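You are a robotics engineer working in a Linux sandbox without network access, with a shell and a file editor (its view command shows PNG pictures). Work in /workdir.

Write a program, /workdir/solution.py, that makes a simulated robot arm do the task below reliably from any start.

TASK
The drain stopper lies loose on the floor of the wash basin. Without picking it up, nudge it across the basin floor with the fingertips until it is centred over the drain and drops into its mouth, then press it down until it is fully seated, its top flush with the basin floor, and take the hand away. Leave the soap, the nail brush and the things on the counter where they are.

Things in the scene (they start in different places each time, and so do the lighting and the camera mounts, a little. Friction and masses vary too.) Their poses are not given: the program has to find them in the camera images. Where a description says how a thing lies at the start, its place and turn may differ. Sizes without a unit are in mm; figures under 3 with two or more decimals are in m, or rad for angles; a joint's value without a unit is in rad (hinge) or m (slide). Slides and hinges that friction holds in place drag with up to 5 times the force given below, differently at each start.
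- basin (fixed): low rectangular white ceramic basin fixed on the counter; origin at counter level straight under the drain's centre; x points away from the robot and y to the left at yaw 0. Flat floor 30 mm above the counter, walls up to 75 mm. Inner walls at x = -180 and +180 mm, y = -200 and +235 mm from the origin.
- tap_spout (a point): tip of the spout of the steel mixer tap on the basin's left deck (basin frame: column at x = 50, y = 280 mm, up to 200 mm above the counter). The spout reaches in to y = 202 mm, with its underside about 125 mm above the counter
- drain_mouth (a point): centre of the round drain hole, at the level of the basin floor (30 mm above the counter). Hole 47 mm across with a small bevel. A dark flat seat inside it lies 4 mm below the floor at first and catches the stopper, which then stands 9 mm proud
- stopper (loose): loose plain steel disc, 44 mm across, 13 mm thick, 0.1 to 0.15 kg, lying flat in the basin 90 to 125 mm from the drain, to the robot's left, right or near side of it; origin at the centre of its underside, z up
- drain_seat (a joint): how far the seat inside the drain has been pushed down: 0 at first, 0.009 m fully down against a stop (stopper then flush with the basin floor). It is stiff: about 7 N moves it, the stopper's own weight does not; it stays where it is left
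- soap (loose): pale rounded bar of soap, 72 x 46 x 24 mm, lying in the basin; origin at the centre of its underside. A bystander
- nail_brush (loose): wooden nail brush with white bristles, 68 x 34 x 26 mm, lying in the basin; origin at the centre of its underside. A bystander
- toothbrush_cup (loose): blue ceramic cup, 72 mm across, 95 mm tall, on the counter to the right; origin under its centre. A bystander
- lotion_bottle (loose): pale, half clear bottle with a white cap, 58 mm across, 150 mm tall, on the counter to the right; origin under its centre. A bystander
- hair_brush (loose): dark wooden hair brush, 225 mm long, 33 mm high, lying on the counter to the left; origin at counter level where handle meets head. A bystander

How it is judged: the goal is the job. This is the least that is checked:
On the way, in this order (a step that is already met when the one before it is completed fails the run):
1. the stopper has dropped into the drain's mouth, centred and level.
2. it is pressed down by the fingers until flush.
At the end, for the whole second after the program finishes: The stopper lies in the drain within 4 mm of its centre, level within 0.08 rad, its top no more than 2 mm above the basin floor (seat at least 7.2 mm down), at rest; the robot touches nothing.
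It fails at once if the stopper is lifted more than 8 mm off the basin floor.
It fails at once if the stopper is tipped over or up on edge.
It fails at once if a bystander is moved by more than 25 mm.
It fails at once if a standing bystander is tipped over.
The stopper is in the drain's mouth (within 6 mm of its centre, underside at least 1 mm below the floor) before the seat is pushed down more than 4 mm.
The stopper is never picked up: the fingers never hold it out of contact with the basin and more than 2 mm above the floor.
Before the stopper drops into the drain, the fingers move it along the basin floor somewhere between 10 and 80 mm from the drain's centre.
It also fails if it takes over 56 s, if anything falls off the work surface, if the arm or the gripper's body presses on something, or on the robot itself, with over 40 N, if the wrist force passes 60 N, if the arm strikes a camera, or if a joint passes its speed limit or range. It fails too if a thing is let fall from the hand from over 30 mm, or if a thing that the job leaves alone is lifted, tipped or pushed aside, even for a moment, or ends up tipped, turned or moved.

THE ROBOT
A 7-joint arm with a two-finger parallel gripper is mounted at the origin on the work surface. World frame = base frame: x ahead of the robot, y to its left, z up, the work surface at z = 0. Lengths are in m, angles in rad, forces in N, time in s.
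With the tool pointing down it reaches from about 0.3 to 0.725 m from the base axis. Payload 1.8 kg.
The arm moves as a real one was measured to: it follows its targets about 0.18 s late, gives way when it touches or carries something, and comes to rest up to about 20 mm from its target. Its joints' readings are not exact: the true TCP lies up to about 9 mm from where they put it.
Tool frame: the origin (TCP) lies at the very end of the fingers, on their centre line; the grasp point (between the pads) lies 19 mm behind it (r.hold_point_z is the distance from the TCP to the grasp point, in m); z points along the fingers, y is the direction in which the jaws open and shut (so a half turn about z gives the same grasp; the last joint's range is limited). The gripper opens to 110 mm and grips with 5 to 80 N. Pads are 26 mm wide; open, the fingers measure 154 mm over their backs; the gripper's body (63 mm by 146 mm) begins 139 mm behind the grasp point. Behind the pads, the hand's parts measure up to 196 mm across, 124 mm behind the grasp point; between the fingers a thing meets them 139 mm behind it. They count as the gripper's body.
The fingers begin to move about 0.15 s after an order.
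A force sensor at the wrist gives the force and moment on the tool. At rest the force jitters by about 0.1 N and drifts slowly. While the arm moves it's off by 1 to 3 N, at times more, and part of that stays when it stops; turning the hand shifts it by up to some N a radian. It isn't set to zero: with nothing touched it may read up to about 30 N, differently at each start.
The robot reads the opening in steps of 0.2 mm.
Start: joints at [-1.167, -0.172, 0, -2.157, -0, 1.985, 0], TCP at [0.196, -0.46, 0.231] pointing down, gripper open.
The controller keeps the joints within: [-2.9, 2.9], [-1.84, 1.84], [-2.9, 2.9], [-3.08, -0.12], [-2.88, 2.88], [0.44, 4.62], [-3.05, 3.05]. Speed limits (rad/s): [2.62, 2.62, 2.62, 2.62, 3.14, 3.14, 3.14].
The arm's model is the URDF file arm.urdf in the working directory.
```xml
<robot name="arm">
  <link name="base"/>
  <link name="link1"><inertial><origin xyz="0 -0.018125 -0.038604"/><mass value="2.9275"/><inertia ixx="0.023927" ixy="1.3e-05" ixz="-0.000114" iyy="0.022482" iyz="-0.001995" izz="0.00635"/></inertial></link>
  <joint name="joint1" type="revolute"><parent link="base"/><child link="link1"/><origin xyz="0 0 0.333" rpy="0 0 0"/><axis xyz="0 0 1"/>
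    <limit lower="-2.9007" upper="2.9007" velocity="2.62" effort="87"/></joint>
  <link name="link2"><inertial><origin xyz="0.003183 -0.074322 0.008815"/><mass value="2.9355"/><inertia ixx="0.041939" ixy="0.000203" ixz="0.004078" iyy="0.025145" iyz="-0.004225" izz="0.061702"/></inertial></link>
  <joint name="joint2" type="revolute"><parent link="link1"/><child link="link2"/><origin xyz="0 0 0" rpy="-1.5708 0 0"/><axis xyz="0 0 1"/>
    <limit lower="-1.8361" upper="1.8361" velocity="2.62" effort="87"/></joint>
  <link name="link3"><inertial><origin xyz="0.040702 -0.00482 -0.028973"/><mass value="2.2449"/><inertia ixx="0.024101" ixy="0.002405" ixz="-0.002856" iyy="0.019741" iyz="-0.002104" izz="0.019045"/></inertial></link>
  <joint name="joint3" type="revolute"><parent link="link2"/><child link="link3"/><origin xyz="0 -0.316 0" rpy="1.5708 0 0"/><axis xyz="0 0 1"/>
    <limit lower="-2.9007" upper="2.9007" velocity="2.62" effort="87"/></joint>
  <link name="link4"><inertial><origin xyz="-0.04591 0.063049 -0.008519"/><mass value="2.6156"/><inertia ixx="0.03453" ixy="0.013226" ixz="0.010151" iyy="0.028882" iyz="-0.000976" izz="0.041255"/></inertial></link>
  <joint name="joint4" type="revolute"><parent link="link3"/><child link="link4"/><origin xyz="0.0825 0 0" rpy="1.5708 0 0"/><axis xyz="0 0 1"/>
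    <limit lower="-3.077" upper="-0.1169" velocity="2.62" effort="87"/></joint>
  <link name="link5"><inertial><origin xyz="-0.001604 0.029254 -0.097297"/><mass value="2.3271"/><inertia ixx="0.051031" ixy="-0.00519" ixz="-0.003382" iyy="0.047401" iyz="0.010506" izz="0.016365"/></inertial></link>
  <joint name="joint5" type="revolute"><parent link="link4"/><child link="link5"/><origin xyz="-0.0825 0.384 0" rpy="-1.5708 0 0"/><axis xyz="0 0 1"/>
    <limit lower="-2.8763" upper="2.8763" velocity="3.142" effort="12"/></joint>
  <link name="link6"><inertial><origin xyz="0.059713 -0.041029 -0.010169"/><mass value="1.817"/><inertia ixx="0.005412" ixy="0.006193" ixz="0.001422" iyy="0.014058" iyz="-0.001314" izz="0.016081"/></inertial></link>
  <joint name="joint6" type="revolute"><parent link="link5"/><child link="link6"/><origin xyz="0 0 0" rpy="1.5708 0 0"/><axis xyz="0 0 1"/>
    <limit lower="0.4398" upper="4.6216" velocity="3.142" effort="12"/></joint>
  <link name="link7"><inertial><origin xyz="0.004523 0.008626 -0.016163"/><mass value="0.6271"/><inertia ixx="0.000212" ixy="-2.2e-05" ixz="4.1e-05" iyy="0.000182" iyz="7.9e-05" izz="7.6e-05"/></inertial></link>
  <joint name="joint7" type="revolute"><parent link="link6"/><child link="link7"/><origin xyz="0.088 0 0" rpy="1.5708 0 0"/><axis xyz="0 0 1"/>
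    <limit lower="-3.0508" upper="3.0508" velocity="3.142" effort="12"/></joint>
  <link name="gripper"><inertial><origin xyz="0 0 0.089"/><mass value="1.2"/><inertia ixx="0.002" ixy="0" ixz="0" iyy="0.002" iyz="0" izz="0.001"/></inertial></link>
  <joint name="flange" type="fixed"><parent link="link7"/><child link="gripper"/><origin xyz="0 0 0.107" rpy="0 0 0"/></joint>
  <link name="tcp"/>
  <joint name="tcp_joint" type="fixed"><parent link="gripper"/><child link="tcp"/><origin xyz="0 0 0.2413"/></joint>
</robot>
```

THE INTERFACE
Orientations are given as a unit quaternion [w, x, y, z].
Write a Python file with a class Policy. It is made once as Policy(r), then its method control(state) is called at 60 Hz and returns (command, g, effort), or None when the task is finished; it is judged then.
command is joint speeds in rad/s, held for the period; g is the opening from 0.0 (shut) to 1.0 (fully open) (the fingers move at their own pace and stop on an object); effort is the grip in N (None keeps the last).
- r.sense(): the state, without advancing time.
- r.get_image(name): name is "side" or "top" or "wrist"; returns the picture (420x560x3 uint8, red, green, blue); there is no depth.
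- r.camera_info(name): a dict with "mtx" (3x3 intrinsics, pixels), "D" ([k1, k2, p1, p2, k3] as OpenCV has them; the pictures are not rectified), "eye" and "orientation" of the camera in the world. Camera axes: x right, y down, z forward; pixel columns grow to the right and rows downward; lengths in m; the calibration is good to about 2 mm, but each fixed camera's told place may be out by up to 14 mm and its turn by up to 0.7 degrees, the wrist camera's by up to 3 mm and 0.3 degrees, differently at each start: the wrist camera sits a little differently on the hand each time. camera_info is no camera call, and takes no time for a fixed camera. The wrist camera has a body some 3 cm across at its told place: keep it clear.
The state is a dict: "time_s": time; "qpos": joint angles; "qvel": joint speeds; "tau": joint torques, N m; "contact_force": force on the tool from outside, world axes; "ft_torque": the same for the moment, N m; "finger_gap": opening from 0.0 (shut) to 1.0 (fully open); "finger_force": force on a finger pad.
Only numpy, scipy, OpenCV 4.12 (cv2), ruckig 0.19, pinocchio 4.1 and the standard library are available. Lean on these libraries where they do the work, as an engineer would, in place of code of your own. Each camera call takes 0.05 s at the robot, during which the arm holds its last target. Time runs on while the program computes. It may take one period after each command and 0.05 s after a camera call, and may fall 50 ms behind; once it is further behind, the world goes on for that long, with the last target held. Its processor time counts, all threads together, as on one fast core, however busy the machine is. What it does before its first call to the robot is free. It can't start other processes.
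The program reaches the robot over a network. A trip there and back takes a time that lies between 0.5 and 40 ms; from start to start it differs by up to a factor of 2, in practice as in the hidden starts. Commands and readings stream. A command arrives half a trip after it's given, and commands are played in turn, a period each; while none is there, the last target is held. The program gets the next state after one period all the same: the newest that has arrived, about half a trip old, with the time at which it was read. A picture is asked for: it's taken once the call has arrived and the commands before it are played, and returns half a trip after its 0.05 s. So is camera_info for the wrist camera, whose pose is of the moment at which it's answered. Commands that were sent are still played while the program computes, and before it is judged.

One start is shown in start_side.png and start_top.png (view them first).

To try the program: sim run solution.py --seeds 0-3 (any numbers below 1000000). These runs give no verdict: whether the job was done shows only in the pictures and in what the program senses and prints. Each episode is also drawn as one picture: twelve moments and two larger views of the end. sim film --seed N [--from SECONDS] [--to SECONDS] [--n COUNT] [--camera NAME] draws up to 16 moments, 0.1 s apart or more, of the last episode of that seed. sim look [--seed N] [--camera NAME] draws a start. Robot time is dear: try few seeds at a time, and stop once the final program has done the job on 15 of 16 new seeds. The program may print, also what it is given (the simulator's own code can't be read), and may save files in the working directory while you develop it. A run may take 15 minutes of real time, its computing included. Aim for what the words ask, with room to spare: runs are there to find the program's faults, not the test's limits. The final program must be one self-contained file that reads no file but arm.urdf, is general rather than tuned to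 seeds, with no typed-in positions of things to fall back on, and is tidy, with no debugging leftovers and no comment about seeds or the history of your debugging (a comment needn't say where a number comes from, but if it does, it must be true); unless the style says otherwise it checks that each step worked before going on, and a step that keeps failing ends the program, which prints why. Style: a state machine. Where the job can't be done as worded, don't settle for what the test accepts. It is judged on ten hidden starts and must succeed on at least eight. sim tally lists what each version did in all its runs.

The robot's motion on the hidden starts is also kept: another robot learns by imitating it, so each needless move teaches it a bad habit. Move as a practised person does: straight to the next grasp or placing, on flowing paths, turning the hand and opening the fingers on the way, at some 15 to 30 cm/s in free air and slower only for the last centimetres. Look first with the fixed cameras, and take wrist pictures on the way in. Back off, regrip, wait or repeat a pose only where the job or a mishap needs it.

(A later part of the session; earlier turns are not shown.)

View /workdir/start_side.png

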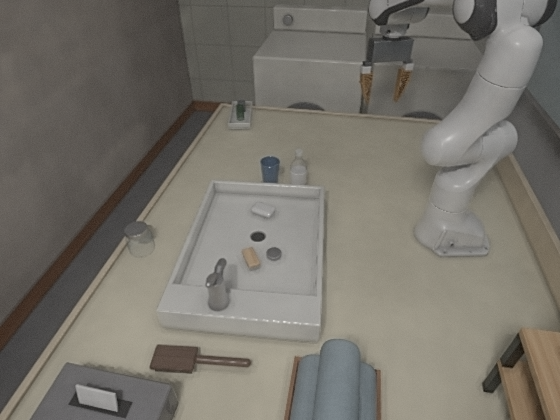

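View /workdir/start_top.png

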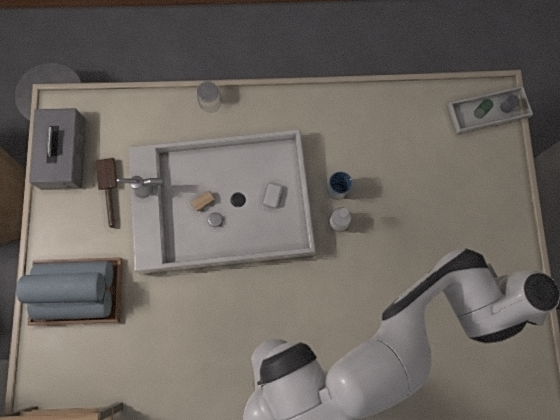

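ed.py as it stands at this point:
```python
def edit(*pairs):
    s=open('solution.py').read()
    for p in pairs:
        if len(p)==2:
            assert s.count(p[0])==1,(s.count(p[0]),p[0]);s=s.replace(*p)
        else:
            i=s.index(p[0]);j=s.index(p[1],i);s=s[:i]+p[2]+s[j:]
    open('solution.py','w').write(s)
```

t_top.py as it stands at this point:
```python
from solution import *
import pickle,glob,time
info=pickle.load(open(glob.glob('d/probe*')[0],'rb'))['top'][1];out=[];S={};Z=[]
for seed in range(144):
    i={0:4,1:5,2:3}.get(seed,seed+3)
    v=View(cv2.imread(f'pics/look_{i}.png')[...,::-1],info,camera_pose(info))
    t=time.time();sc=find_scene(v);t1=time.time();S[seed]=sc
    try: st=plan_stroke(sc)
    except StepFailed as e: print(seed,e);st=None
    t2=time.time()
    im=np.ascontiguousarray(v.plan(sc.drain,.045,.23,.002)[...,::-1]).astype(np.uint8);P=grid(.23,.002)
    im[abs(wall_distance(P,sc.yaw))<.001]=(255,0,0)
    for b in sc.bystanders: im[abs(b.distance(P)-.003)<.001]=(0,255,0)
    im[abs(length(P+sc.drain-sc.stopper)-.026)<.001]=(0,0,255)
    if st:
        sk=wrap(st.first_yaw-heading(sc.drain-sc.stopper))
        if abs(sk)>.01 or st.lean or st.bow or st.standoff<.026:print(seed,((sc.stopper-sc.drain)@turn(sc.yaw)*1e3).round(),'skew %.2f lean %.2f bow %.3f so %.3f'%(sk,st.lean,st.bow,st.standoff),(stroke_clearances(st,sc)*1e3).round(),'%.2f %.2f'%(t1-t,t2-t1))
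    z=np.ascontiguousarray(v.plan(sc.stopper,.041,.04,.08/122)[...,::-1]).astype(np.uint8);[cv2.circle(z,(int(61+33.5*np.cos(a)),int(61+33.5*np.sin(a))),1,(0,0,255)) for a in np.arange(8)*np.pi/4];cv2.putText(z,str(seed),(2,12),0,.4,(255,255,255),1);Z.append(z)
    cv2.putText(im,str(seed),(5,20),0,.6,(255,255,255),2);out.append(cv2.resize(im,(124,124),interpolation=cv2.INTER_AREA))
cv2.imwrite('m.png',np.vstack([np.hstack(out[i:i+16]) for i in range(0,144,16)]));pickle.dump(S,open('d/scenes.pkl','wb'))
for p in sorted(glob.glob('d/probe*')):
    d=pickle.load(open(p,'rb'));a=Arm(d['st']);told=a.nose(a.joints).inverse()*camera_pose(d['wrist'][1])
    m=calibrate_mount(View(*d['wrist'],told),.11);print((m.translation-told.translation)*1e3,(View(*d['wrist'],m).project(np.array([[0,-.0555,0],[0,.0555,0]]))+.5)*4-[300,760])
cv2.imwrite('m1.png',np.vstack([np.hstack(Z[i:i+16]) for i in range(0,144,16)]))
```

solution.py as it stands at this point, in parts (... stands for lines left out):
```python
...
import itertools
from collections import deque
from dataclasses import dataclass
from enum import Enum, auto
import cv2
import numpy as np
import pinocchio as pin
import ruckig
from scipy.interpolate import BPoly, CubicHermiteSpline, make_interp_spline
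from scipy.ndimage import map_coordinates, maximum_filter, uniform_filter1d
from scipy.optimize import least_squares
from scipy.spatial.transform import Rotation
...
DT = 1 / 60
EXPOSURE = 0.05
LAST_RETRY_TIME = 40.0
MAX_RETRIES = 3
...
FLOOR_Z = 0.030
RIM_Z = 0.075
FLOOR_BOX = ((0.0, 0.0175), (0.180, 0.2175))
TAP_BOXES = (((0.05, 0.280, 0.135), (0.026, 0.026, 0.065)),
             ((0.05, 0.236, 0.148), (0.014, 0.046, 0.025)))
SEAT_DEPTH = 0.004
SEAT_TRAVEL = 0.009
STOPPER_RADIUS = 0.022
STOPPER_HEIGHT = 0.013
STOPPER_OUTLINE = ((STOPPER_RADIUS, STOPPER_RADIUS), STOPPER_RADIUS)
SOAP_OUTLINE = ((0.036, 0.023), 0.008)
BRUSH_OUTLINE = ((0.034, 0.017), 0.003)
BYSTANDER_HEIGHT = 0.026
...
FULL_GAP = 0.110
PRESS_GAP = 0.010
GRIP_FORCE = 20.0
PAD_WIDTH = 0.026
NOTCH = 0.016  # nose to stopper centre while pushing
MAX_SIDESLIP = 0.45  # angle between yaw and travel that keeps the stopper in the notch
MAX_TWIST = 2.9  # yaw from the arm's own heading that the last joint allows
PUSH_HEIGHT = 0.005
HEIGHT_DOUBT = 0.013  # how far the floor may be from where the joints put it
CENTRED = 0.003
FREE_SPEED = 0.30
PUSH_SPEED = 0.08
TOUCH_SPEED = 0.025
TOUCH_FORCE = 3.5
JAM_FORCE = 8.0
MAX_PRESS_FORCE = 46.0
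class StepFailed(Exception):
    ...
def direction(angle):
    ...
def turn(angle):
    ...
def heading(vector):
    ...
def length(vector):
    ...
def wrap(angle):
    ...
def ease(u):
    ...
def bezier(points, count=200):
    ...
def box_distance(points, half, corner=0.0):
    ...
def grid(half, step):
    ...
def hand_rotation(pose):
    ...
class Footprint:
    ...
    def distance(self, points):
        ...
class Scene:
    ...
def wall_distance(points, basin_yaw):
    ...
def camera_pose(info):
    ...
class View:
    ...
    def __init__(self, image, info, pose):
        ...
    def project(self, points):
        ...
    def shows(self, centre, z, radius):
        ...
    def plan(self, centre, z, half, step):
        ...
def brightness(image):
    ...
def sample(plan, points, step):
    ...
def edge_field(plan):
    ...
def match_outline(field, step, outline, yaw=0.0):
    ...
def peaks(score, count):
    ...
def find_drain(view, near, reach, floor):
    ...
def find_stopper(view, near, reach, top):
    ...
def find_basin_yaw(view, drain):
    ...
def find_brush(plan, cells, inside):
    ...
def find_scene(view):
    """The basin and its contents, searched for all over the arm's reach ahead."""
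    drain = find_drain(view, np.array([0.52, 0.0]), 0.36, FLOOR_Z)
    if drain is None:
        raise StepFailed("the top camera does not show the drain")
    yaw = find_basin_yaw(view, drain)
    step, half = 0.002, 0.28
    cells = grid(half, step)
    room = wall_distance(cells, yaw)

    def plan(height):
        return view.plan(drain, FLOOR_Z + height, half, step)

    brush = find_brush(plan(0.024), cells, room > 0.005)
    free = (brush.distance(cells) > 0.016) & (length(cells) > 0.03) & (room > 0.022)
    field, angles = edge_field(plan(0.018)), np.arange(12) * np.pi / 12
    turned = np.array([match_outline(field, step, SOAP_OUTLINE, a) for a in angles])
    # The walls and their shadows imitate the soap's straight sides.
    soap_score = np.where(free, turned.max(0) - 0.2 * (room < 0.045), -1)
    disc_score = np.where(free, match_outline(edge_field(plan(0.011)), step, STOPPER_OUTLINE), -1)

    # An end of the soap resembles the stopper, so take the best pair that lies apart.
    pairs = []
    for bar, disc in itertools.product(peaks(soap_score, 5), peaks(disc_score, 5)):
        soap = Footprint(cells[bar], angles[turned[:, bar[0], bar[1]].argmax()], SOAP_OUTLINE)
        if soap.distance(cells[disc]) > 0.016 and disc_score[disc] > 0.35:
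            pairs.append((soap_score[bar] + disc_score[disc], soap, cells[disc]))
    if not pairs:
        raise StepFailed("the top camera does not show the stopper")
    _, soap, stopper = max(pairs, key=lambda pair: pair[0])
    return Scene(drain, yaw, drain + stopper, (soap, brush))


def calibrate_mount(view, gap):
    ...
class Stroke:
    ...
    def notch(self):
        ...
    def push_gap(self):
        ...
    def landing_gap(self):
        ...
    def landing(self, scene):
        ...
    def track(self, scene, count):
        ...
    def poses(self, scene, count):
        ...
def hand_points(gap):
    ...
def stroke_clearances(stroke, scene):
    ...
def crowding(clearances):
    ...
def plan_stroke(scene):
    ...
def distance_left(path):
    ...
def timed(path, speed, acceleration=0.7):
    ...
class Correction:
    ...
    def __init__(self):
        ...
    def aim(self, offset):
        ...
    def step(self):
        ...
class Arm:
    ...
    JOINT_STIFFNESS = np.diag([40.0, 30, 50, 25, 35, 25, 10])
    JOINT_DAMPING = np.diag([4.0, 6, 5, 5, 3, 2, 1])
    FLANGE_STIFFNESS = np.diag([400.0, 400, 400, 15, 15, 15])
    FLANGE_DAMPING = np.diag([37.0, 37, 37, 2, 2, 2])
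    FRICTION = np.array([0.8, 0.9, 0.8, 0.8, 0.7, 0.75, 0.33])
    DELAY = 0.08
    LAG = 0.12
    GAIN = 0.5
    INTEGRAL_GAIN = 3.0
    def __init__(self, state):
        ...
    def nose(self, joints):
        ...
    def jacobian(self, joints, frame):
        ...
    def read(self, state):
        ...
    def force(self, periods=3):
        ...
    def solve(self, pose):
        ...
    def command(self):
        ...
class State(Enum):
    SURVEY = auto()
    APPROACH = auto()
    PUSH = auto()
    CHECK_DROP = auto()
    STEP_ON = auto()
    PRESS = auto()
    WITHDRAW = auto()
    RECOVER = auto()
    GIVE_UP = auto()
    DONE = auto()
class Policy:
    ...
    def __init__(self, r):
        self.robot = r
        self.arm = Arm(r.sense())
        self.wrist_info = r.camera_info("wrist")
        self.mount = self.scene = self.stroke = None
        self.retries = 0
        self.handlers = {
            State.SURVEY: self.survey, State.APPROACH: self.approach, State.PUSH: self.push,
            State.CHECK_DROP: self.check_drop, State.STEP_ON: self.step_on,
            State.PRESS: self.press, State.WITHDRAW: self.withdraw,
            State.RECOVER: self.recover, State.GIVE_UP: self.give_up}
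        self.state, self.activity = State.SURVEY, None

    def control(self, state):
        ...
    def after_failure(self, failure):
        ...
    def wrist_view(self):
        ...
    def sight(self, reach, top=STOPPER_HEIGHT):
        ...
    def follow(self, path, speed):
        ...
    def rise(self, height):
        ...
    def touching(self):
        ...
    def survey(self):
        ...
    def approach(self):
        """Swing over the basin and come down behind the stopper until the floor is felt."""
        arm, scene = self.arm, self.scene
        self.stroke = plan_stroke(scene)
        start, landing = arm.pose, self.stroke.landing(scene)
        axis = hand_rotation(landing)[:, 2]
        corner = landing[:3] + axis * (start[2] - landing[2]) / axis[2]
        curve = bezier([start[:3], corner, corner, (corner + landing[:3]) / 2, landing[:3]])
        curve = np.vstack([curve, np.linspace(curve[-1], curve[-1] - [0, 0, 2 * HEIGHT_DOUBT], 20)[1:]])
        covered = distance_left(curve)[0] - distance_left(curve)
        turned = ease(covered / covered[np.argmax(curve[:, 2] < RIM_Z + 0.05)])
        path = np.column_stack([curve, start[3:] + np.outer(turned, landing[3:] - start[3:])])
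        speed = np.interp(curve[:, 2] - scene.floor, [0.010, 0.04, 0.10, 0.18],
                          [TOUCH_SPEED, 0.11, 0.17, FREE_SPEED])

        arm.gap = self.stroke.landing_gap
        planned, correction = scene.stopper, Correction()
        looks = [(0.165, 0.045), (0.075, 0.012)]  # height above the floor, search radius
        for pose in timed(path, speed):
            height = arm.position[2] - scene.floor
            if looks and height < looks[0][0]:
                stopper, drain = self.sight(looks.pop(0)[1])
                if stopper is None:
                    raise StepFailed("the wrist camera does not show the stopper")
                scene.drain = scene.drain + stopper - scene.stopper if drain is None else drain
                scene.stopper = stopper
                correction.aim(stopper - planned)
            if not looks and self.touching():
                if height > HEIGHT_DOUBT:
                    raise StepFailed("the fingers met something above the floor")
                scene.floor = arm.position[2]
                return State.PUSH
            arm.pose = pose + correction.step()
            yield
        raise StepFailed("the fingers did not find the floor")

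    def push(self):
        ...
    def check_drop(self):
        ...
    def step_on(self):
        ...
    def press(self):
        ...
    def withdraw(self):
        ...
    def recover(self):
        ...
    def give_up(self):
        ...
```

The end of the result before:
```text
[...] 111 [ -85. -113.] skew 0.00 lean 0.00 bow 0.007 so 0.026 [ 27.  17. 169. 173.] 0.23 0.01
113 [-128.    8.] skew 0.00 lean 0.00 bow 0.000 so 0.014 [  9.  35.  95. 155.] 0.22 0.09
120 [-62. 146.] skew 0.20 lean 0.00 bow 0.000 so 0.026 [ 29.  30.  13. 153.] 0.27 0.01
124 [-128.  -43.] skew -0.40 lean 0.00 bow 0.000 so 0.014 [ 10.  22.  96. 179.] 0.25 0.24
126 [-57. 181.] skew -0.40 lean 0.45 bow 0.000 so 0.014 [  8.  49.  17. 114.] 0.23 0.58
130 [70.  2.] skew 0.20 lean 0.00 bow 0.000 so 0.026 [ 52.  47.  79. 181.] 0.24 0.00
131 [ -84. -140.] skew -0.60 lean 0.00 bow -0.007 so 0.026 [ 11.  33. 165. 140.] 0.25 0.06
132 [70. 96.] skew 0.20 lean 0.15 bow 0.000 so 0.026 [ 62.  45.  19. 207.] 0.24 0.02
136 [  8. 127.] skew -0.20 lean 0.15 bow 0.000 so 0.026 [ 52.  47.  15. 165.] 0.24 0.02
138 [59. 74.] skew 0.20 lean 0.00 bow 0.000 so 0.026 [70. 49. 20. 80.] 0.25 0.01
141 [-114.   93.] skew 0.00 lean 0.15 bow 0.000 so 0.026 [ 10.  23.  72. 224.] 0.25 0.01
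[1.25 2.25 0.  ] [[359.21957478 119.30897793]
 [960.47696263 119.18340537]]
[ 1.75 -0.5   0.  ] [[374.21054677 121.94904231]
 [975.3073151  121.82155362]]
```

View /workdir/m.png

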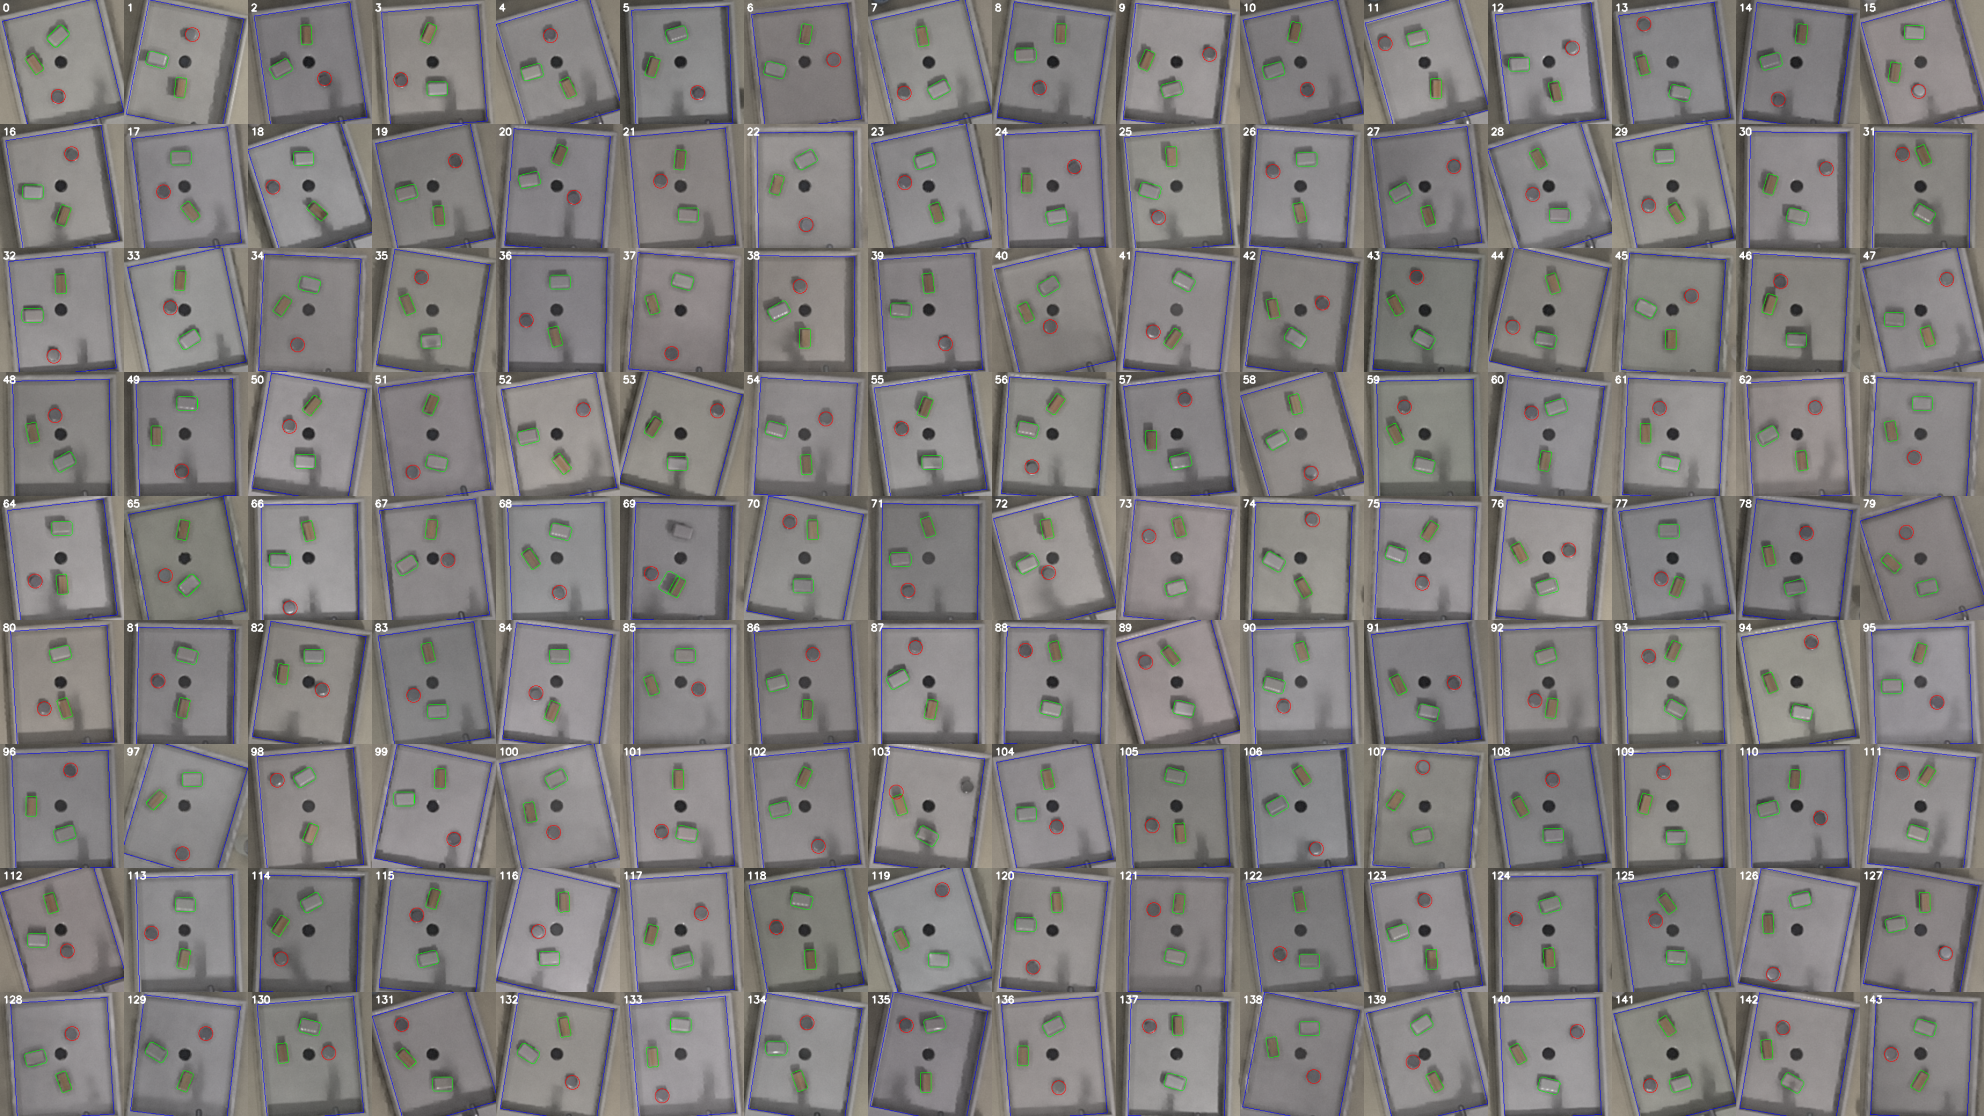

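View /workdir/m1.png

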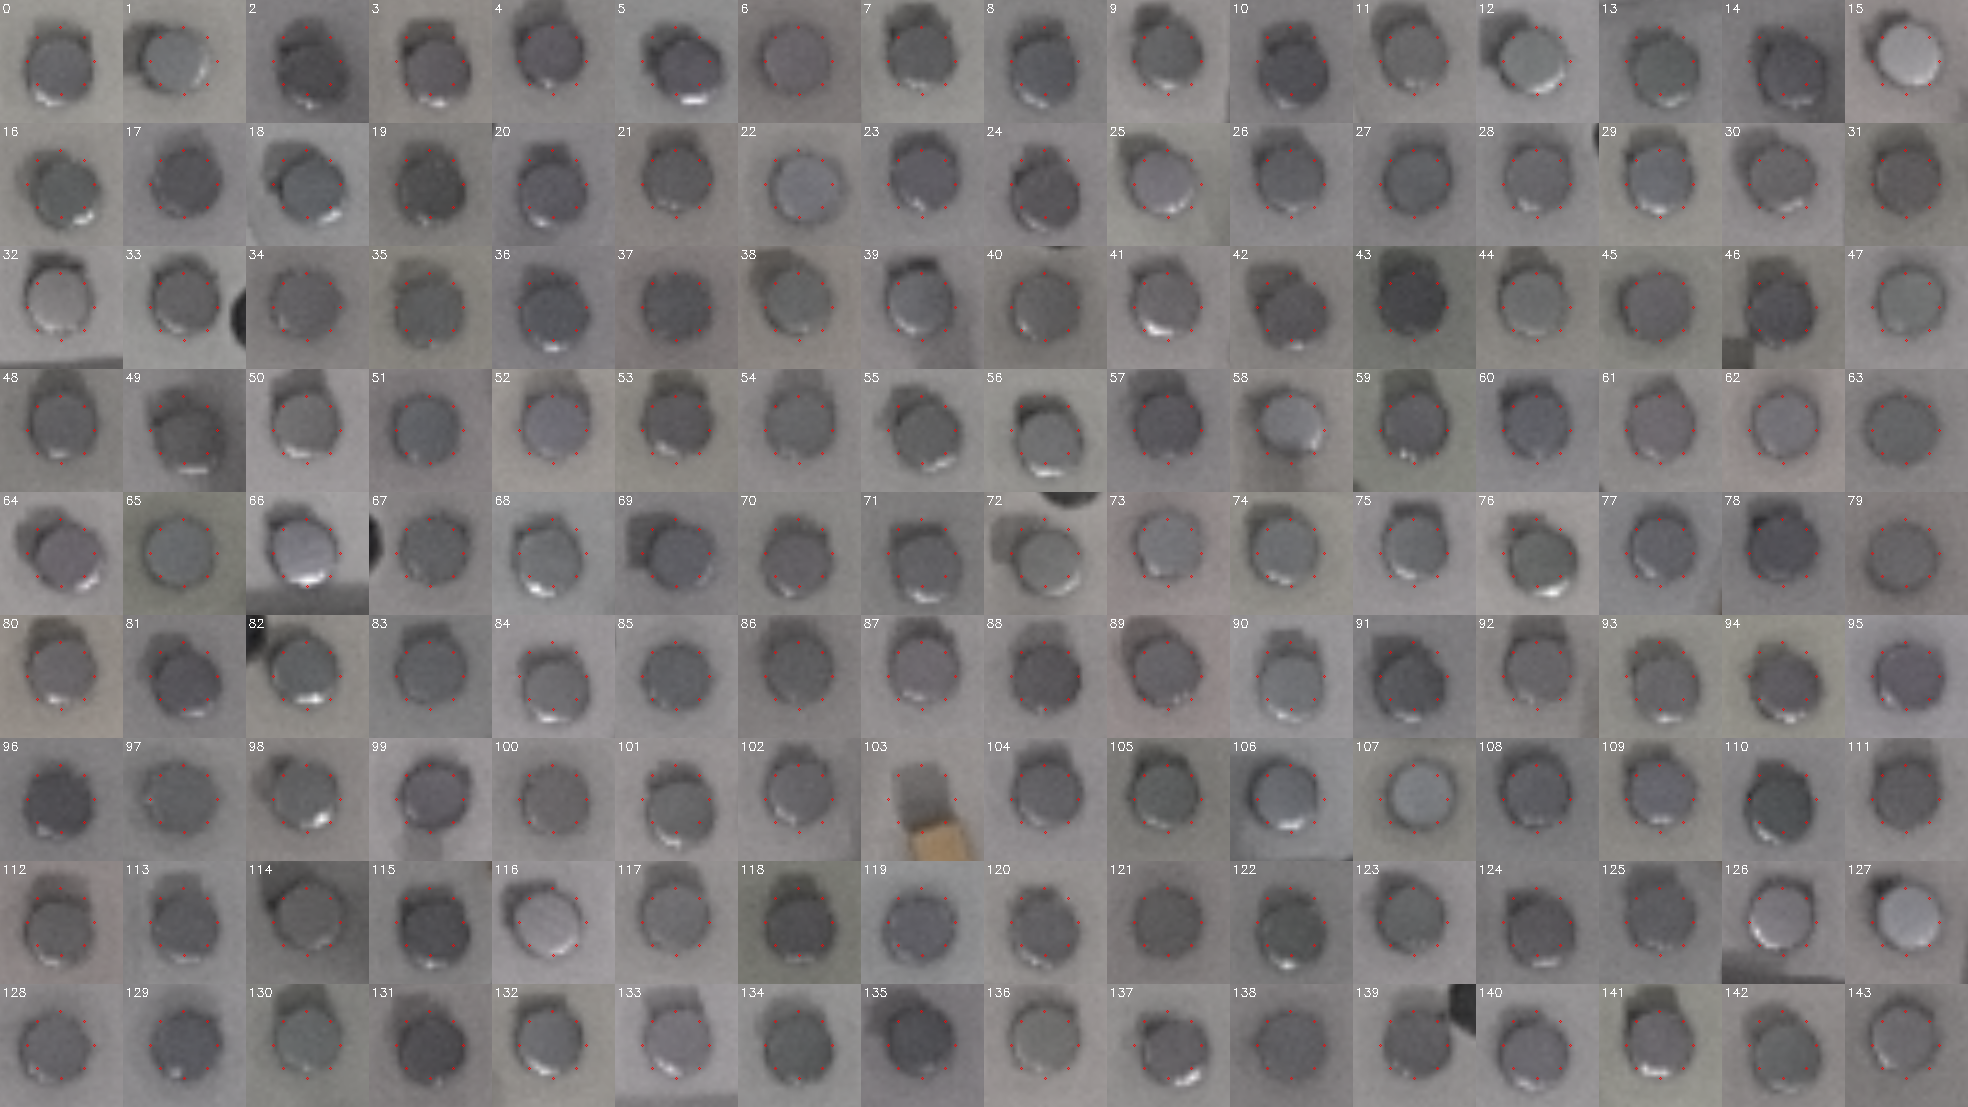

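```bash
cd /workdir; python3 - <<'E'
from ed import edit
edit(("    # The walls and their shadows imitate","    if not pairs:",'''    # Shadows of the walls and of the other things imitate these outlines.
    doubt = 0.15 * (brush.distance(cells) < 0.03) + 2.0 * ~free
    soap_score = turned.max(0) - doubt - 0.2 * (room < 0.045)
    disc_score = match_outline(edge_field(plan(0.011)), step, STOPPER_OUTLINE) - doubt

    # An end of the soap resembles the stopper, so take the best pair that lies apart.
    pairs = []
    for bar, disc in itertools.product(peaks(soap_score, 5), peaks(disc_score, 5)):
        soap = Footprint(cells[bar], angles[turned[:, bar[0], bar[1]].argmax()], SOAP_OUTLINE)
        apart = soap.distance(cells[disc])
        if apart > 0.016 and disc_score[disc] > 0.3:
            pairs.append((soap_score[bar] + disc_score[disc] - 0.15 * (apart < 0.03), soap, cells[disc]))
'''),
('''        planned, correction = scene.stopper, Correction()
''','''        planned, correction = scene.stopper, Correction()
        planned_crowding = crowding(stroke_clearances(self.stroke, scene))
'''),
('''                correction.aim(stopper - planned)
''','''                correction.aim(stopper - planned)
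                if (looks and self.first_plan
                        and crowding(stroke_clearances(self.stroke, scene)) > planned_crowding + 8):
                    self.first_plan = False
                    return State.APPROACH  # less room than it seemed from afar
'''),
("        self.retries = 0\n","        self.first_plan, self.retries = True, 0\n"))
E
python3 t_top.py | grep -E '^(69|103) |no clear'
cat > fake.py <<'E'
import solution as S, numpy as np, pinocchio as pin, pickle, copy, sys
np.set_printoptions(precision=1,suppress=True,linewidth=200)
SC=pickle.load(open('d/scenes.pkl','rb'))
class R:
    def __init__(s,sc,delay,fr,seat,dz):
        s.q=np.array([-1.167,-.172,0,-2.157,0,1.985,0]);s.v=np.zeros(7);s.t=0;s.c=s.q.copy();s.F=np.zeros(3);s.h=[s.c.copy()]*int(delay*480);s.fr=fr;s.a=S.Arm(s.sense());s.sc=sc;s.top=.009;s.seat=seat;s.dz=dz;s.peak=0
    def sense(s):return dict(time_s=s.t,qpos=s.q.copy(),qvel=s.v+np.random.randn(7)*.002,contact_force=s.F+np.random.randn(3)*.4,finger_gap=1)
    def camera_info(s,n):return None
    def step(s,u):
        a=s.a;h=1/480
        for _ in range(8):
            s.c=s.c+u*h;s.h.append(s.c);c=s.h.pop(0);J=a.jacobian(s.q,a.flange_id);Jn=a.jacobian(s.q,a.nose_id)[:3];p=a.nose(s.q).translation
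            on=S.length(p[:2]-s.sc.drain)<.0145 and s.pol.state in(S.State.STEP_ON,S.State.PRESS,S.State.WITHDRAW) and s.pol.arm.gap<.02
            pen=.03+s.dz+on*s.top-p[2];f=max(0,2e4*pen-150*(Jn@s.v)[2]) if pen>0 else 0
            if on and f>s.seat and s.top>0:s.top=max(0,s.top-(f-s.seat)/2e4);f=s.seat
            s.F=np.array([0,0,f]);s.peak=max(s.peak,f)
            tau=(a.JOINT_STIFFNESS+J.T@a.FLANGE_STIFFNESS@J)@(c-s.q)-(a.JOINT_DAMPING+J.T@a.FLANGE_DAMPING@J)@s.v+Jn.T@s.F-J[2]*1.8
            M=pin.crba(a.model,a.data,s.q)+.07*np.eye(7);W=np.linalg.inv(M);v=s.v+h*W@tau;lam=np.zeros(7)
            for _ in range(3):
                for j in range(7):
                    n=min(max(lam[j]-v[j]/W[j,j],-s.fr[j]*h),s.fr[j]*h);v=v+W[:,j]*(n-lam[j]);lam[j]=n
            s.v=v;s.q=s.q+h*v;s.t+=h
def run(seed,delay=.07,frs=1,seat=15,dz=0,verbose=0):
    sc=SC[seed];rng=np.random.default_rng(seed);r=R(sc,delay,S.Arm.FRICTION*frs*rng.uniform(.8,1.2,7),seat,dz)
    class P(S.Policy):
        def survey(s):
            s.scene=copy.deepcopy(sc);yield;return S.State.APPROACH
        def sight(s,*a):
            for _ in range(3):r.step(np.zeros(7))
            s.arm.read(r.sense());return s.scene.stopper,sc.drain
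    p=r.pol=P(r);E={};k=0;vm=0
    while (o:=p.control(r.sense())):
        r.step(o[0]);a=p.arm;e=(a.position-a.nose(a.expected).translation)*1e3;k+=1;vm=max(vm,abs(r.v).max())
        E.setdefault(p.state.name[:4]+('' if a.position[2]<.08 else '^'),[]).append(e)
        if verbose and k%6==0:print('%.2f'%r.t,p.state.name,a.pose[:3]*1e3,a.position*1e3,e,r.F[2].round(1),round(a.down_force,1),S.length(a.velocity).round(2))
    print(seed,'T%.1f peak %.0f vm %.1f'%(r.t,r.peak,vm),*[f'{n}:{S.length(np.array(e)[:,:2]).max():.1f}/{S.length(e[-1][:2]):.1f}/z{abs(np.array(e)[:,2]).max():.1f}' for n,e in E.items()])
if __name__=='__main__':
    run(4,verbose=1)
    for g,i in((.5,3),(1,3),(1,6),(.5,5)):
        S.Arm.GAIN=g;S.Arm.INTEGRAL_GAIN=i;print(g,i)
        run(0);run(6,frs=1.4,seat=35);run(13,frs=.7,dz=-.008);run(97,delay=.11,dz=.008)
E
python3 fake.py
```

```text
103 [132. -84.] skew -0.80 lean 0.15 bow -0.021 so 0.026 [ 8. 59. 97. 67.] 0.24 0.29
0.10 APPROACH [ 201.8 -471.4  231.1] [ 201.5 -471.5  231. ] [-0.1  0.1 -0.2] 0 0.0 0.01
0.20 APPROACH [ 204.5 -468.8  231.1] [ 201.4 -471.2  230.5] [-0.5  0.1 -0.6] 0 0.0 0.01
0.30 APPROACH [ 212.  -461.4  231.1] [ 203.2 -468.3  229.1] [-2.1 -0.3 -2. ] 0 0.0 0.07
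0.40 APPROACH [ 224.5 -449.2  231.1] [ 210.7 -460.   227.9] [-3.  -0.3 -3.2] 0 0.0 0.16
0.50 APPROACH [ 241.9 -432.1  231.1] [ 224.9 -446.3  228.1] [-2.2  0.3 -3. ] 0 0.0 0.24
0.60 APPROACH [ 262.7 -411.7  231.1] [ 244.4 -427.5  229.4] [-0.9  1.1 -1.8] 0 0.0 0.3
0.70 APPROACH [ 284.1 -390.7  231. ] [ 266.9 -405.4  230.8] [ 0.2  2.3 -0.3] 0 0.0 0.32
0.80 APPROACH [ 305.5 -369.7  230.9] [ 288.5 -383.4  231.6] [0.3 3.1 0.6] 0 0.0 0.3
0.90 APPROACH [ 327.  -348.7  230.7] [ 308.7 -363.   231.5] [-0.9  2.5  0.6] 0 0.0 0.28
1.00 APPROACH [ 348.1 -327.9  230.3] [ 329.1 -343.4  230.9] [-1.9  1.   0.3] 0 0.0 0.28
1.10 APPROACH [ 368.5 -307.9  229.8] [ 350.6 -323.7  230.5] [-1.5 -0.   0.2] 0 0.0 0.29
1.20 APPROACH [ 388.3 -288.5  229.1] [ 372.3 -304.2  229.8] [-0.  -0.3  0. ] 0 0.0 0.29
1.30 APPROACH [ 407.9 -269.2  228.1] [ 393.3 -284.9  228.7] [ 1.2 -0.4 -0.3] 0 0.0 0.28
1.40 APPROACH [ 427.9 -249.7  226.7] [ 413.4 -265.9  227.2] [ 1.7 -0.6 -0.7] 0 0.0 0.27
1.50 APPROACH [ 448.5 -229.4  224.4] [ 433.1 -246.5  225.5] [ 1.4 -0.9 -0.9] 0 0.0 0.28
1.60 APPROACH [ 469.7 -208.7  221. ] [ 453.2 -226.2  223.4] [ 0.7 -0.9 -0.5] 0 0.0 0.3
1.70 APPROACH [ 490.7 -188.   215.5] [ 474.1 -204.9  220.4] [ 0.4 -0.5  0.2] 0 0.0 0.3
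1.80 APPROACH [ 510.8 -168.3  206.4] [ 495.1 -183.7  215.2] [0.4 0.2 0.9] 0 0.0 0.3
1.90 APPROACH [ 527.9 -151.6  191.8] [ 515.2 -163.6  205.8] [0.6 0.8 1.5] 0 0.0 0.29
2.05 APPROACH [ 539.1 -140.6  172.3] [ 538.6 -141.1  180. ] [1.9 1.5 0.9] 0 0.0 0.26
2.15 APPROACH [ 544.8 -135.   151.8] [ 545.7 -134.9  159.1] [ 2.1  0.8 -3.6] 0 0.0 0.2
2.25 APPROACH [ 547.2 -132.6  133.1] [ 547.7 -134.3  141.7] [ 0.9 -1.7 -3.7] 0 0.0 0.16
2.35 APPROACH [ 548.4 -131.5  116.7] [ 548.1 -134.2  128. ] [-0.1 -2.8 -0.6] 0 0.0 0.12
2.45 APPROACH [ 548.9 -131.   101.8] [ 548.  -132.6  115.6] [-0.8 -1.7  2.7] 0 0.0 0.13
2.60 APPROACH [ 549.1 -130.7   88.3] [ 548.3 -129.6   95.2] [-0.8  1.   3.2] 0 0.0 0.14
2.70 APPROACH [ 549.2 -130.6   76.1] [ 548.3 -129.2   81.5] [-0.9  1.3 -0.4] 0 0.0 0.12
2.80 APPROACH [ 549.3 -130.6   65.4] [ 548.9 -129.4   70.7] [-0.3  1.1 -1.4] 0 0.0 0.1
2.90 APPROACH [ 549.3 -130.6   57. ] [ 549.9 -129.7   61.9] [ 0.7  0.8 -0.8] 0 0.0 0.08
3.00 APPROACH [ 549.3 -130.6   50.6] [ 550.4 -129.8   55.1] [1.2 0.7 0. ] 0 0.0 0.06
3.10 APPROACH [ 549.3 -130.6   45.8] [ 550.2 -129.8   49.6] [0.9 0.7 0.4] 0 0.0 0.05
3.20 APPROACH [ 549.3 -130.6   42.2] [ 549.7 -129.7   45.2] [0.4 0.8 0.4] 0 0.0 0.04
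3.30 APPROACH [ 549.3 -130.6   39.4] [ 549.5 -129.7   41.6] [0.2 0.8 0.2] 0 0.0 0.03
3.40 APPROACH [ 549.3 -130.6   36.9] [ 549.7 -129.9   38.8] [ 0.4  0.7 -0. ] 0 0.0 0.03
3.50 APPROACH [ 549.3 -130.6   34.4] [ 549.9 -130.    36.3] [ 0.6  0.6 -0.1] 0 0.0 0.02
3.60 APPROACH [ 549.3 -130.6   31.9] [ 550.1 -130.1   33.8] [ 0.8  0.5 -0. ] 0 0.0 0.03
3.70 APPROACH [ 549.3 -130.6   29.4] [ 550.  -130.2   31.3] [ 0.7  0.4 -0. ] 0 0.0 0.03
3.80 PUSH [ 549.3 -130.6   27.7] [ 550.7 -130.4   29.7] [1.4 0.2 0.9] 2.5 0.0 0.02
3.90 PUSH [ 549.4 -130.4   28.9] [ 551.6 -130.7   30. ] [ 2.3 -0.2  2.4] 0 0.0 0.0
4.00 PUSH [ 549.8 -128.8   32. ] [ 550.9 -130.6   30.1] [ 1.5 -0.3  0.8] 0 0.0 0.02
4.10 PUSH [ 550.7 -125.7   33.9] [ 548.9 -129.7   31.2] [-1.  -1.3 -1.2] 0 0.0 0.03
4.20 PUSH [ 551.8 -121.9   34.6] [ 548.7 -127.    32.6] [-2.2 -2.  -1.6] 0 0.0 0.04
4.30 PUSH [ 552.9 -118.    34.7] [ 550.1 -122.6   33.4] [-1.9 -1.4 -1.3] 0 0.0 0.05
4.40 PUSH [ 554.1 -113.9   34.7] [ 551.5 -117.3   33.4] [-1.6  0.  -1.3] 0 0.0 0.06
4.50 PUSH [ 555.5 -108.7   34.7] [ 553.  -112.2   33.7] [-1.3  0.8 -1. ] 0 0.0 0.05
4.60 PUSH [ 557.4 -102.2   34.7] [ 555.  -107.2   34.3] [-0.8  0.4 -0.3] 0 0.0 0.06
4.70 PUSH [559.6 -94.7  34.7] [ 557.6 -101.4   35.2] [-0.2 -0.5  0.6] 0 0.0 0.07
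4.80 PUSH [561.7 -87.   34.7] [560.3 -94.2  35.9] [ 0.3 -0.9  1.3] 0 0.0 0.08
4.90 PUSH [563.9 -79.3  34.7] [562.8 -86.1  35.9] [ 0.7 -0.5  1.2] 0 0.0 0.09
5.05 PUSH [566.1 -71.7  34.7] [566.3 -73.7  34.8] [0.9 0.3 0.1] 0 0.0 0.08
5.15 PUSH [568.2 -64.4  34.7] [568.1 -67.1  34. ] [ 1.   1.2 -0.7] 0 0.0 0.06
5.25 PUSH [570.  -58.   34.7] [569.3 -62.2  33.8] [ 0.5 -0.  -0.8] 0 0.0 0.05
5.35 PUSH [571.6 -52.4  34.7] [570.7 -57.8  34.3] [ 0.2 -1.4 -0.3] 0 0.0 0.05
5.45 PUSH [573.  -47.5  34.7] [572.4 -52.7  34.9] [ 0.4 -1.5  0.3] 0 0.0 0.06
5.55 PUSH [574.3 -43.2  34.7] [573.9 -46.9  35.3] [ 0.6 -0.4  0.6] 0 0.0 0.06
5.65 PUSH [575.4 -39.4  34.7] [575.  -41.5  35.2] [0.5 0.8 0.5] 0 0.0 0.05
5.75 PUSH [576.3 -36.   34.7] [575.9 -37.4  34.8] [0.3 1.2 0.2] 0 0.0 0.03
5.85 PUSH [577.1 -33.1  34.7] [576.7 -34.7  34.5] [ 0.2  0.7 -0.1] 0 0.0 0.02
5.95 PUSH [577.9 -30.6  34.7] [577.5 -32.8  34.5] [ 0.2 -0.2 -0.2] 0 0.0 0.02
6.05 PUSH [578.6 -28.1  34.7] [578.2 -30.7  34.6] [ 0.1 -0.7 -0. ] 0 0.0 0.02
6.15 PUSH [579.3 -25.7  34.7] [578.8 -28.2  34.9] [ 0.1 -0.5  0.2] 0 0.0 0.03
6.25 PUSH [579.9 -23.6  34.7] [579.4 -25.3  35. ] [ 0.  -0.   0.4] 0 0.0 0.03
6.35 PUSH [580.1 -22.9  34.7] [580.1 -22.7  35. ] [0.1 0.6 0.3] 0 0.0 0.02
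6.50 STEP_ON [580.  -23.1  34.7] [580.2 -22.1  34.9] [0.1 0.8 0.2] 0 0.0 0.0
6.60 STEP_ON [579.6 -24.4  36.2] [580.1 -22.1  34.9] [0.2 1.1 0.1] 0 0.0 0.01
6.70 STEP_ON [579.7 -24.3  41.7] [579.1 -23.1  35.5] [-0.4  1.4 -1.2] 0 0.0 0.03
6.80 STEP_ON [581.1 -19.3  49. ] [577.7 -23.7  40.4] [-2.1  0.2 -2.4] 0 0.0 0.08
6.90 STEP_ON [583.4 -11.   53.4] [579.6 -20.2  49.5] [-1.8 -2.1 -0.7] 0 0.0 0.11
7.00 STEP_ON [585.8  -2.8  53.6] [583.5 -11.7  56.3] [-0.4 -2.2  2.3] 0 0.0 0.12
7.10 STEP_ON [587.3   2.6  50.6] [586.4  -1.5  57. ] [ 0.2 -0.1  3.5] 0 0.0 0.1
7.20 STEP_ON [587.9   4.8  46.5] [587.8   5.7  52.1] [0.2 2.2 2.1] 0 0.0 0.08
7.30 STEP_ON [588.1   5.3  43.1] [589.3   7.6  45.3] [ 1.2  2.4 -0.5] 0 0.0 0.07
7.40 STEP_ON [588.1   5.3  40.4] [589.1   7.3  39.6] [ 1.   1.9 -2.8] 0 0.0 0.05
7.50 STEP_ON [588.1   5.3  37.9] [588.    6.8  36.8] [-0.1  1.5 -3.1] 0 0.0 0.02
7.60 PRESS [588.1   5.3  36.7] [588.8   6.3  37. ] [ 0.7  1.  -0.4] 0 5.2 0.02
7.70 PRESS [588.1   5.3  36.9] [589.   6.  37.] [0.9 0.7 0.3] 3.4 8.6 0.01
7.80 PRESS [588.1   5.3  36.8] [588.5   6.   36.6] [ 0.4  0.6 -0.2] 7.6 11.7 0.0
7.90 PRESS [588.1   5.3  36.6] [588.3   5.9  36.5] [ 0.3  0.6 -0.2] 10.5 15.0 0.01
8.00 PRESS [588.1   5.3  36.5] [588.1   5.8  36.3] [ 0.   0.5 -0.2] 13.7 18.2 0.0
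8.10 PRESS [588.1   5.3  36.3] [587.9   5.7  36.1] [-0.2  0.4 -0.3] 15 21.2 0.01
8.20 PRESS [588.1   5.3  35.3] [586.5   5.6  34.2] [-1.6  0.3 -2. ] 15 21.9 0.04
8.30 PRESS [588.1   5.3  32.2] [583.6   5.6  29.4] [-4.5  0.3 -5.7] 32.2 18.8 0.06
8.40 PRESS [588.1   5.3  29.8] [586.9   5.5  29.2] [-1.2  0.2 -2.3] 17.2 21.5 0.03
8.50 PRESS [588.1   5.3  29.3] [588.1   5.4  29.2] [-0.   0.1 -0.3] 18.0 24.9 0.0
8.60 PRESS [588.1   5.3  29.2] [587.9   5.3  29. ] [-0.2  0.  -0.3] 21.9 22.9 0.0
8.70 PRESS [588.1   5.3  29.2] [587.9   5.3  28.8] [-0.2 -0.  -0.3] 21.7 10.9 0.0
8.80 PRESS [588.1   5.3  29.2] [588.2   5.2  29.4] [ 0.2 -0.1  0.3] 9.2 0 0.0
8.90 WITHDRAW [588.1   5.3  29.8] [588.5   5.1  30. ] [ 0.4 -0.2  0.8] 0 0 0.01
9.00 WITHDRAW [588.1   5.3  34.6] [588.8   5.1  30.6] [ 0.7 -0.2  0.5] 0 0 0.02
9.10 WITHDRAW [588.1   5.3  46.2] [588.5   5.   35.7] [ 0.4 -0.3 -0.1] 0 0 0.09
9.20 WITHDRAW [588.1   5.3  64.9] [588.6   5.   48.9] [ 0.5 -0.3  0.1] 0 0 0.17
9.30 WITHDRAW [588.1   5.3  87. ] [588.7   5.   69.6] [ 0.7 -0.4  1. ] 0 0 0.24
9.40 WITHDRAW [588.1   5.3 104.7] [588.1   4.9  94.2] [ 0.1 -0.4  3.2] 0 0 0.24
9.50 WITHDRAW [588.1   5.3 115.3] [587.1   4.9 113.3] [-0.9 -0.4  5.6] 0 0 0.14
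9.60 WITHDRAW [588.1   5.3 119.3] [587.    4.9 122.5] [-1.1 -0.4  5.3] 0 0 0.04
The stopper is seated.
4 T9.7 peak 34 vm 1.3 SURV^:0.0/0.0/z0.0 APPR^:3.1/1.6/z4.3 APPR:1.6/0.8/z1.4 PUSH:3.0/0.7/z2.4 STEP:2.8/1.3/z3.5 PRES:4.6/0.2/z6.0 WITH:0.8/0.7/z1.6 WITH^:1.2/1.1/z5.9
0.5 3
The stopper is seated.
0 T10.7 peak 32 vm 0.9 SURV^:0.0/0.0/z0.0 APPR^:2.6/1.8/z3.3 APPR:1.7/0.6/z1.5 PUSH:2.6/0.7/z2.4 STEP:3.7/1.1/z2.6 PRES:6.4/0.2/z6.3 WITH:2.3/1.3/z1.4 WITH^:1.1/0.7/z6.0
PRESS failed: the stopper's top is +3.1 mm from flush. Trying again.
The stopper is seated.
6 T14.1 peak 35 vm 1.4 SURV^:0.0/0.0/z0.0 APPR^:3.8/2.0/z3.8 APPR:1.9/0.7/z2.4 PUSH:2.3/0.4/z3.8 STEP:5.0/1.3/z2.4 PRES:2.8/0.9/z4.2 RECO:2.2/1.3/z5.0 RECO^:1.5/1.0/z5.5 STEP^:4.0/0.3/z2.4 WITH:2.4/2.2/z7.3 WITH^:2.2/1.3/z6.3
The stopper is seated.
13 T11.5 peak 29 vm 1.2 SURV^:0.0/0.0/z0.0 APPR^:14.6/1.3/z10.8 APPR:2.9/0.6/z3.4 PUSH:3.0/0.7/z1.7 STEP:3.2/2.0/z4.4 PRES:6.5/1.3/z5.8 WITH:1.3/0.7/z2.7 WITH^:1.2/1.0/z5.5
The stopper is seated.
97 T11.7 peak 31 vm 0.7 SURV^:0.0/0.0/z0.0 APPR^:9.6/5.8/z5.9 APPR:5.7/4.0/z6.0 PUSH:4.1/2.0/z4.0 STEP:7.6/0.4/z6.9 PRES:3.7/1.3/z4.3 WITH:2.6/1.6/z8.9 WITH^:2.2/1.5/z14.4
1 3
The stopper is seated.
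0 T10.7 peak 28 vm 0.9 SURV^:0.0/0.0/z0.0 APPR^:3.1/2.1/z3.6 APPR:2.1/0.7/z4.0 PUSH:3.5/0.4/z3.1 STEP:3.3/0.5/z3.4 PRES:5.7/1.2/z6.1 WITH:2.0/1.2/z2.3 WITH^:1.2/0.5/z5.1
The stopper is seated.
6 T11.3 peak 60 vm 1.5 SURV^:0.0/0.0/z0.0 APPR^:4.3/2.8/z5.6 APPR:2.6/0.7/z5.2 PUSH:3.4/0.2/z3.9 STEP:4.7/1.5/z2.6 PRES:3.2/0.7/z6.0 WITH:2.1/0.5/z2.5 WITH^:0.8/0.6/z6.2
The stopper is seated.
13 T11.5 peak 30 vm 1.2 SURV^:0.0/0.0/z0.0 APPR^:14.8/1.6/z11.0 APPR:4.5/0.8/z4.3 PUSH:2.4/1.2/z1.6 STEP:3.8/1.8/z5.0 PRES:5.5/0.7/z6.5 WITH:1.3/0.5/z3.2 WITH^:1.9/0.8/z4.6
CHECK_DROP failed: the stopper has not dropped into the drain. Trying again.
CHECK_DROP failed: the stopper has not dropped into the drain. Trying again.
CHECK_DROP failed: the stopper has not dropped into the drain. Trying again.
Giving up in CHECK_DROP: the stopper has not dropped into the drain.
97 T26.3 peak 29 vm 4.5 SURV^:0.0/0.0/z0.0 APPR^:254.4/42.9/z13.1 APPR:244.2/182.3/z14.7 PUSH:249.3/122.7/z14.9 RECO:256.3/225.4/z10.7 RECO^:227.7/18.7/z16.3 GIVE:242.9/133.9/z9.4 GIVE^:216.5/198.0/z14.3
1 6
CHECK_DROP failed: the stopper has not dropped into the drain. Trying again.
The stopper is seated.
0 T16.5 peak 32 vm 1.7 SURV^:0.0/0.0/z0.0 APPR^:4.9/0.7/z6.2 APPR:5.0/1.2/z8.4 PUSH:5.5/0.8/z4.0 RECO:3.9/2.3/z1.6 RECO^:3.4/1.5/z6.6 STEP:5.3/1.3/z4.9 PRES:7.1/0.7/z6.3 WITH:6.0/1.4/z4.1 WITH^:1.9/1.1/z4.5
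The stopper is seated.
6 T10.9 peak 81 vm 1.5 SURV^:0.0/0.0/z0.0 APPR^:10.4/8.0/z9.9 APPR:7.8/2.8/z11.7 PUSH:5.4/0.2/z9.0 STEP:5.9/2.1/z4.4 PRES:6.3/2.3/z8.8 WITH:2.8/0.6/z8.3 WITH^:1.9/1.9/z3.6
The stopper is seated.
13 T11.4 peak 30 vm 1.1 SURV^:0.0/0.0/z0.0 APPR^:20.1/4.1/z14.3 APPR:6.7/1.6/z10.5 PUSH:3.5/2.0/z3.3 STEP:4.2/1.5/z6.7 PRES:5.6/0.8/z7.1 WITH:2.8/0.3/z6.1 WITH^:1.3/0.8/z1.8
CHECK_DROP failed: the stopper has not dropped into the drain. Trying again.
APPROACH failed: there is no clear way to push the stopper to the drain. Trying again.
APPROACH failed: there is no clear way to push the stopper to the drain. Trying again.
Giving up in APPROACH: there is no clear way to push the stopper to the drain.
97 T9.3 peak 201 vm 3.4 SURV^:0.0/0.0/z0.0 APPR^:130.0/93.5/z72.0 APPR:98.8/37.0/z59.2 PUSH:253.3/170.8/z34.4 RECO:254.6/71.4/z12.5 RECO^:229.8/226.3/z23.6
0.5 5
The stopper is seated.
0 T10.7 peak 26 vm 0.9 SURV^:0.0/0.0/z0.0 APPR^:3.0/2.7/z4.0 APPR:2.6/0.6/z1.8 PUSH:2.7/0.8/z1.9 STEP:3.9/1.1/z3.8 PRES:7.5/0.5/z5.1 WITH:5.8/1.4/z3.1 WITH^:2.3/1.3/z4.2
The stopper is seated.
6 T10.0 peak 35 vm 1.5 SURV^:0.0/0.0/z0.0 APPR^:4.0/3.5/z4.1 APPR:3.5/0.6/z3.0 PUSH:3.4/0.6/z4.4 STEP:6.3/1.2/z3.0 PRES:3.6/2.7/z5.4 WITH:3.6/0.4/z6.9 WITH^:1.1/1.1/z8.8
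The stopper is seated.
13 T11.6 peak 31 vm 1.3 SURV^:0.0/0.0/z0.0 APPR^:16.9/5.5/z14.5 APPR:5.6/0.8/z7.9 PUSH:3.2/0.5/z3.5 STEP:4.6/1.9/z5.8 PRES:5.8/2.0/z5.8 WITH:5.6/0.5/z4.3 WITH^:1.8/0.8/z3.3
The stopper is seated.
97 T10.6 peak 28 vm 0.7 SURV^:0.0/0.0/z0.0 APPR^:10.4/10.4/z12.1 APPR:11.5/5.8/z13.7 PUSH:11.6/2.3/z4.5 STEP:10.0/3.7/z8.7 PRES:9.2/8.7/z8.2 WITH:8.4/5.0/z8.3 WITH^:5.5/4.0/z18.0
```

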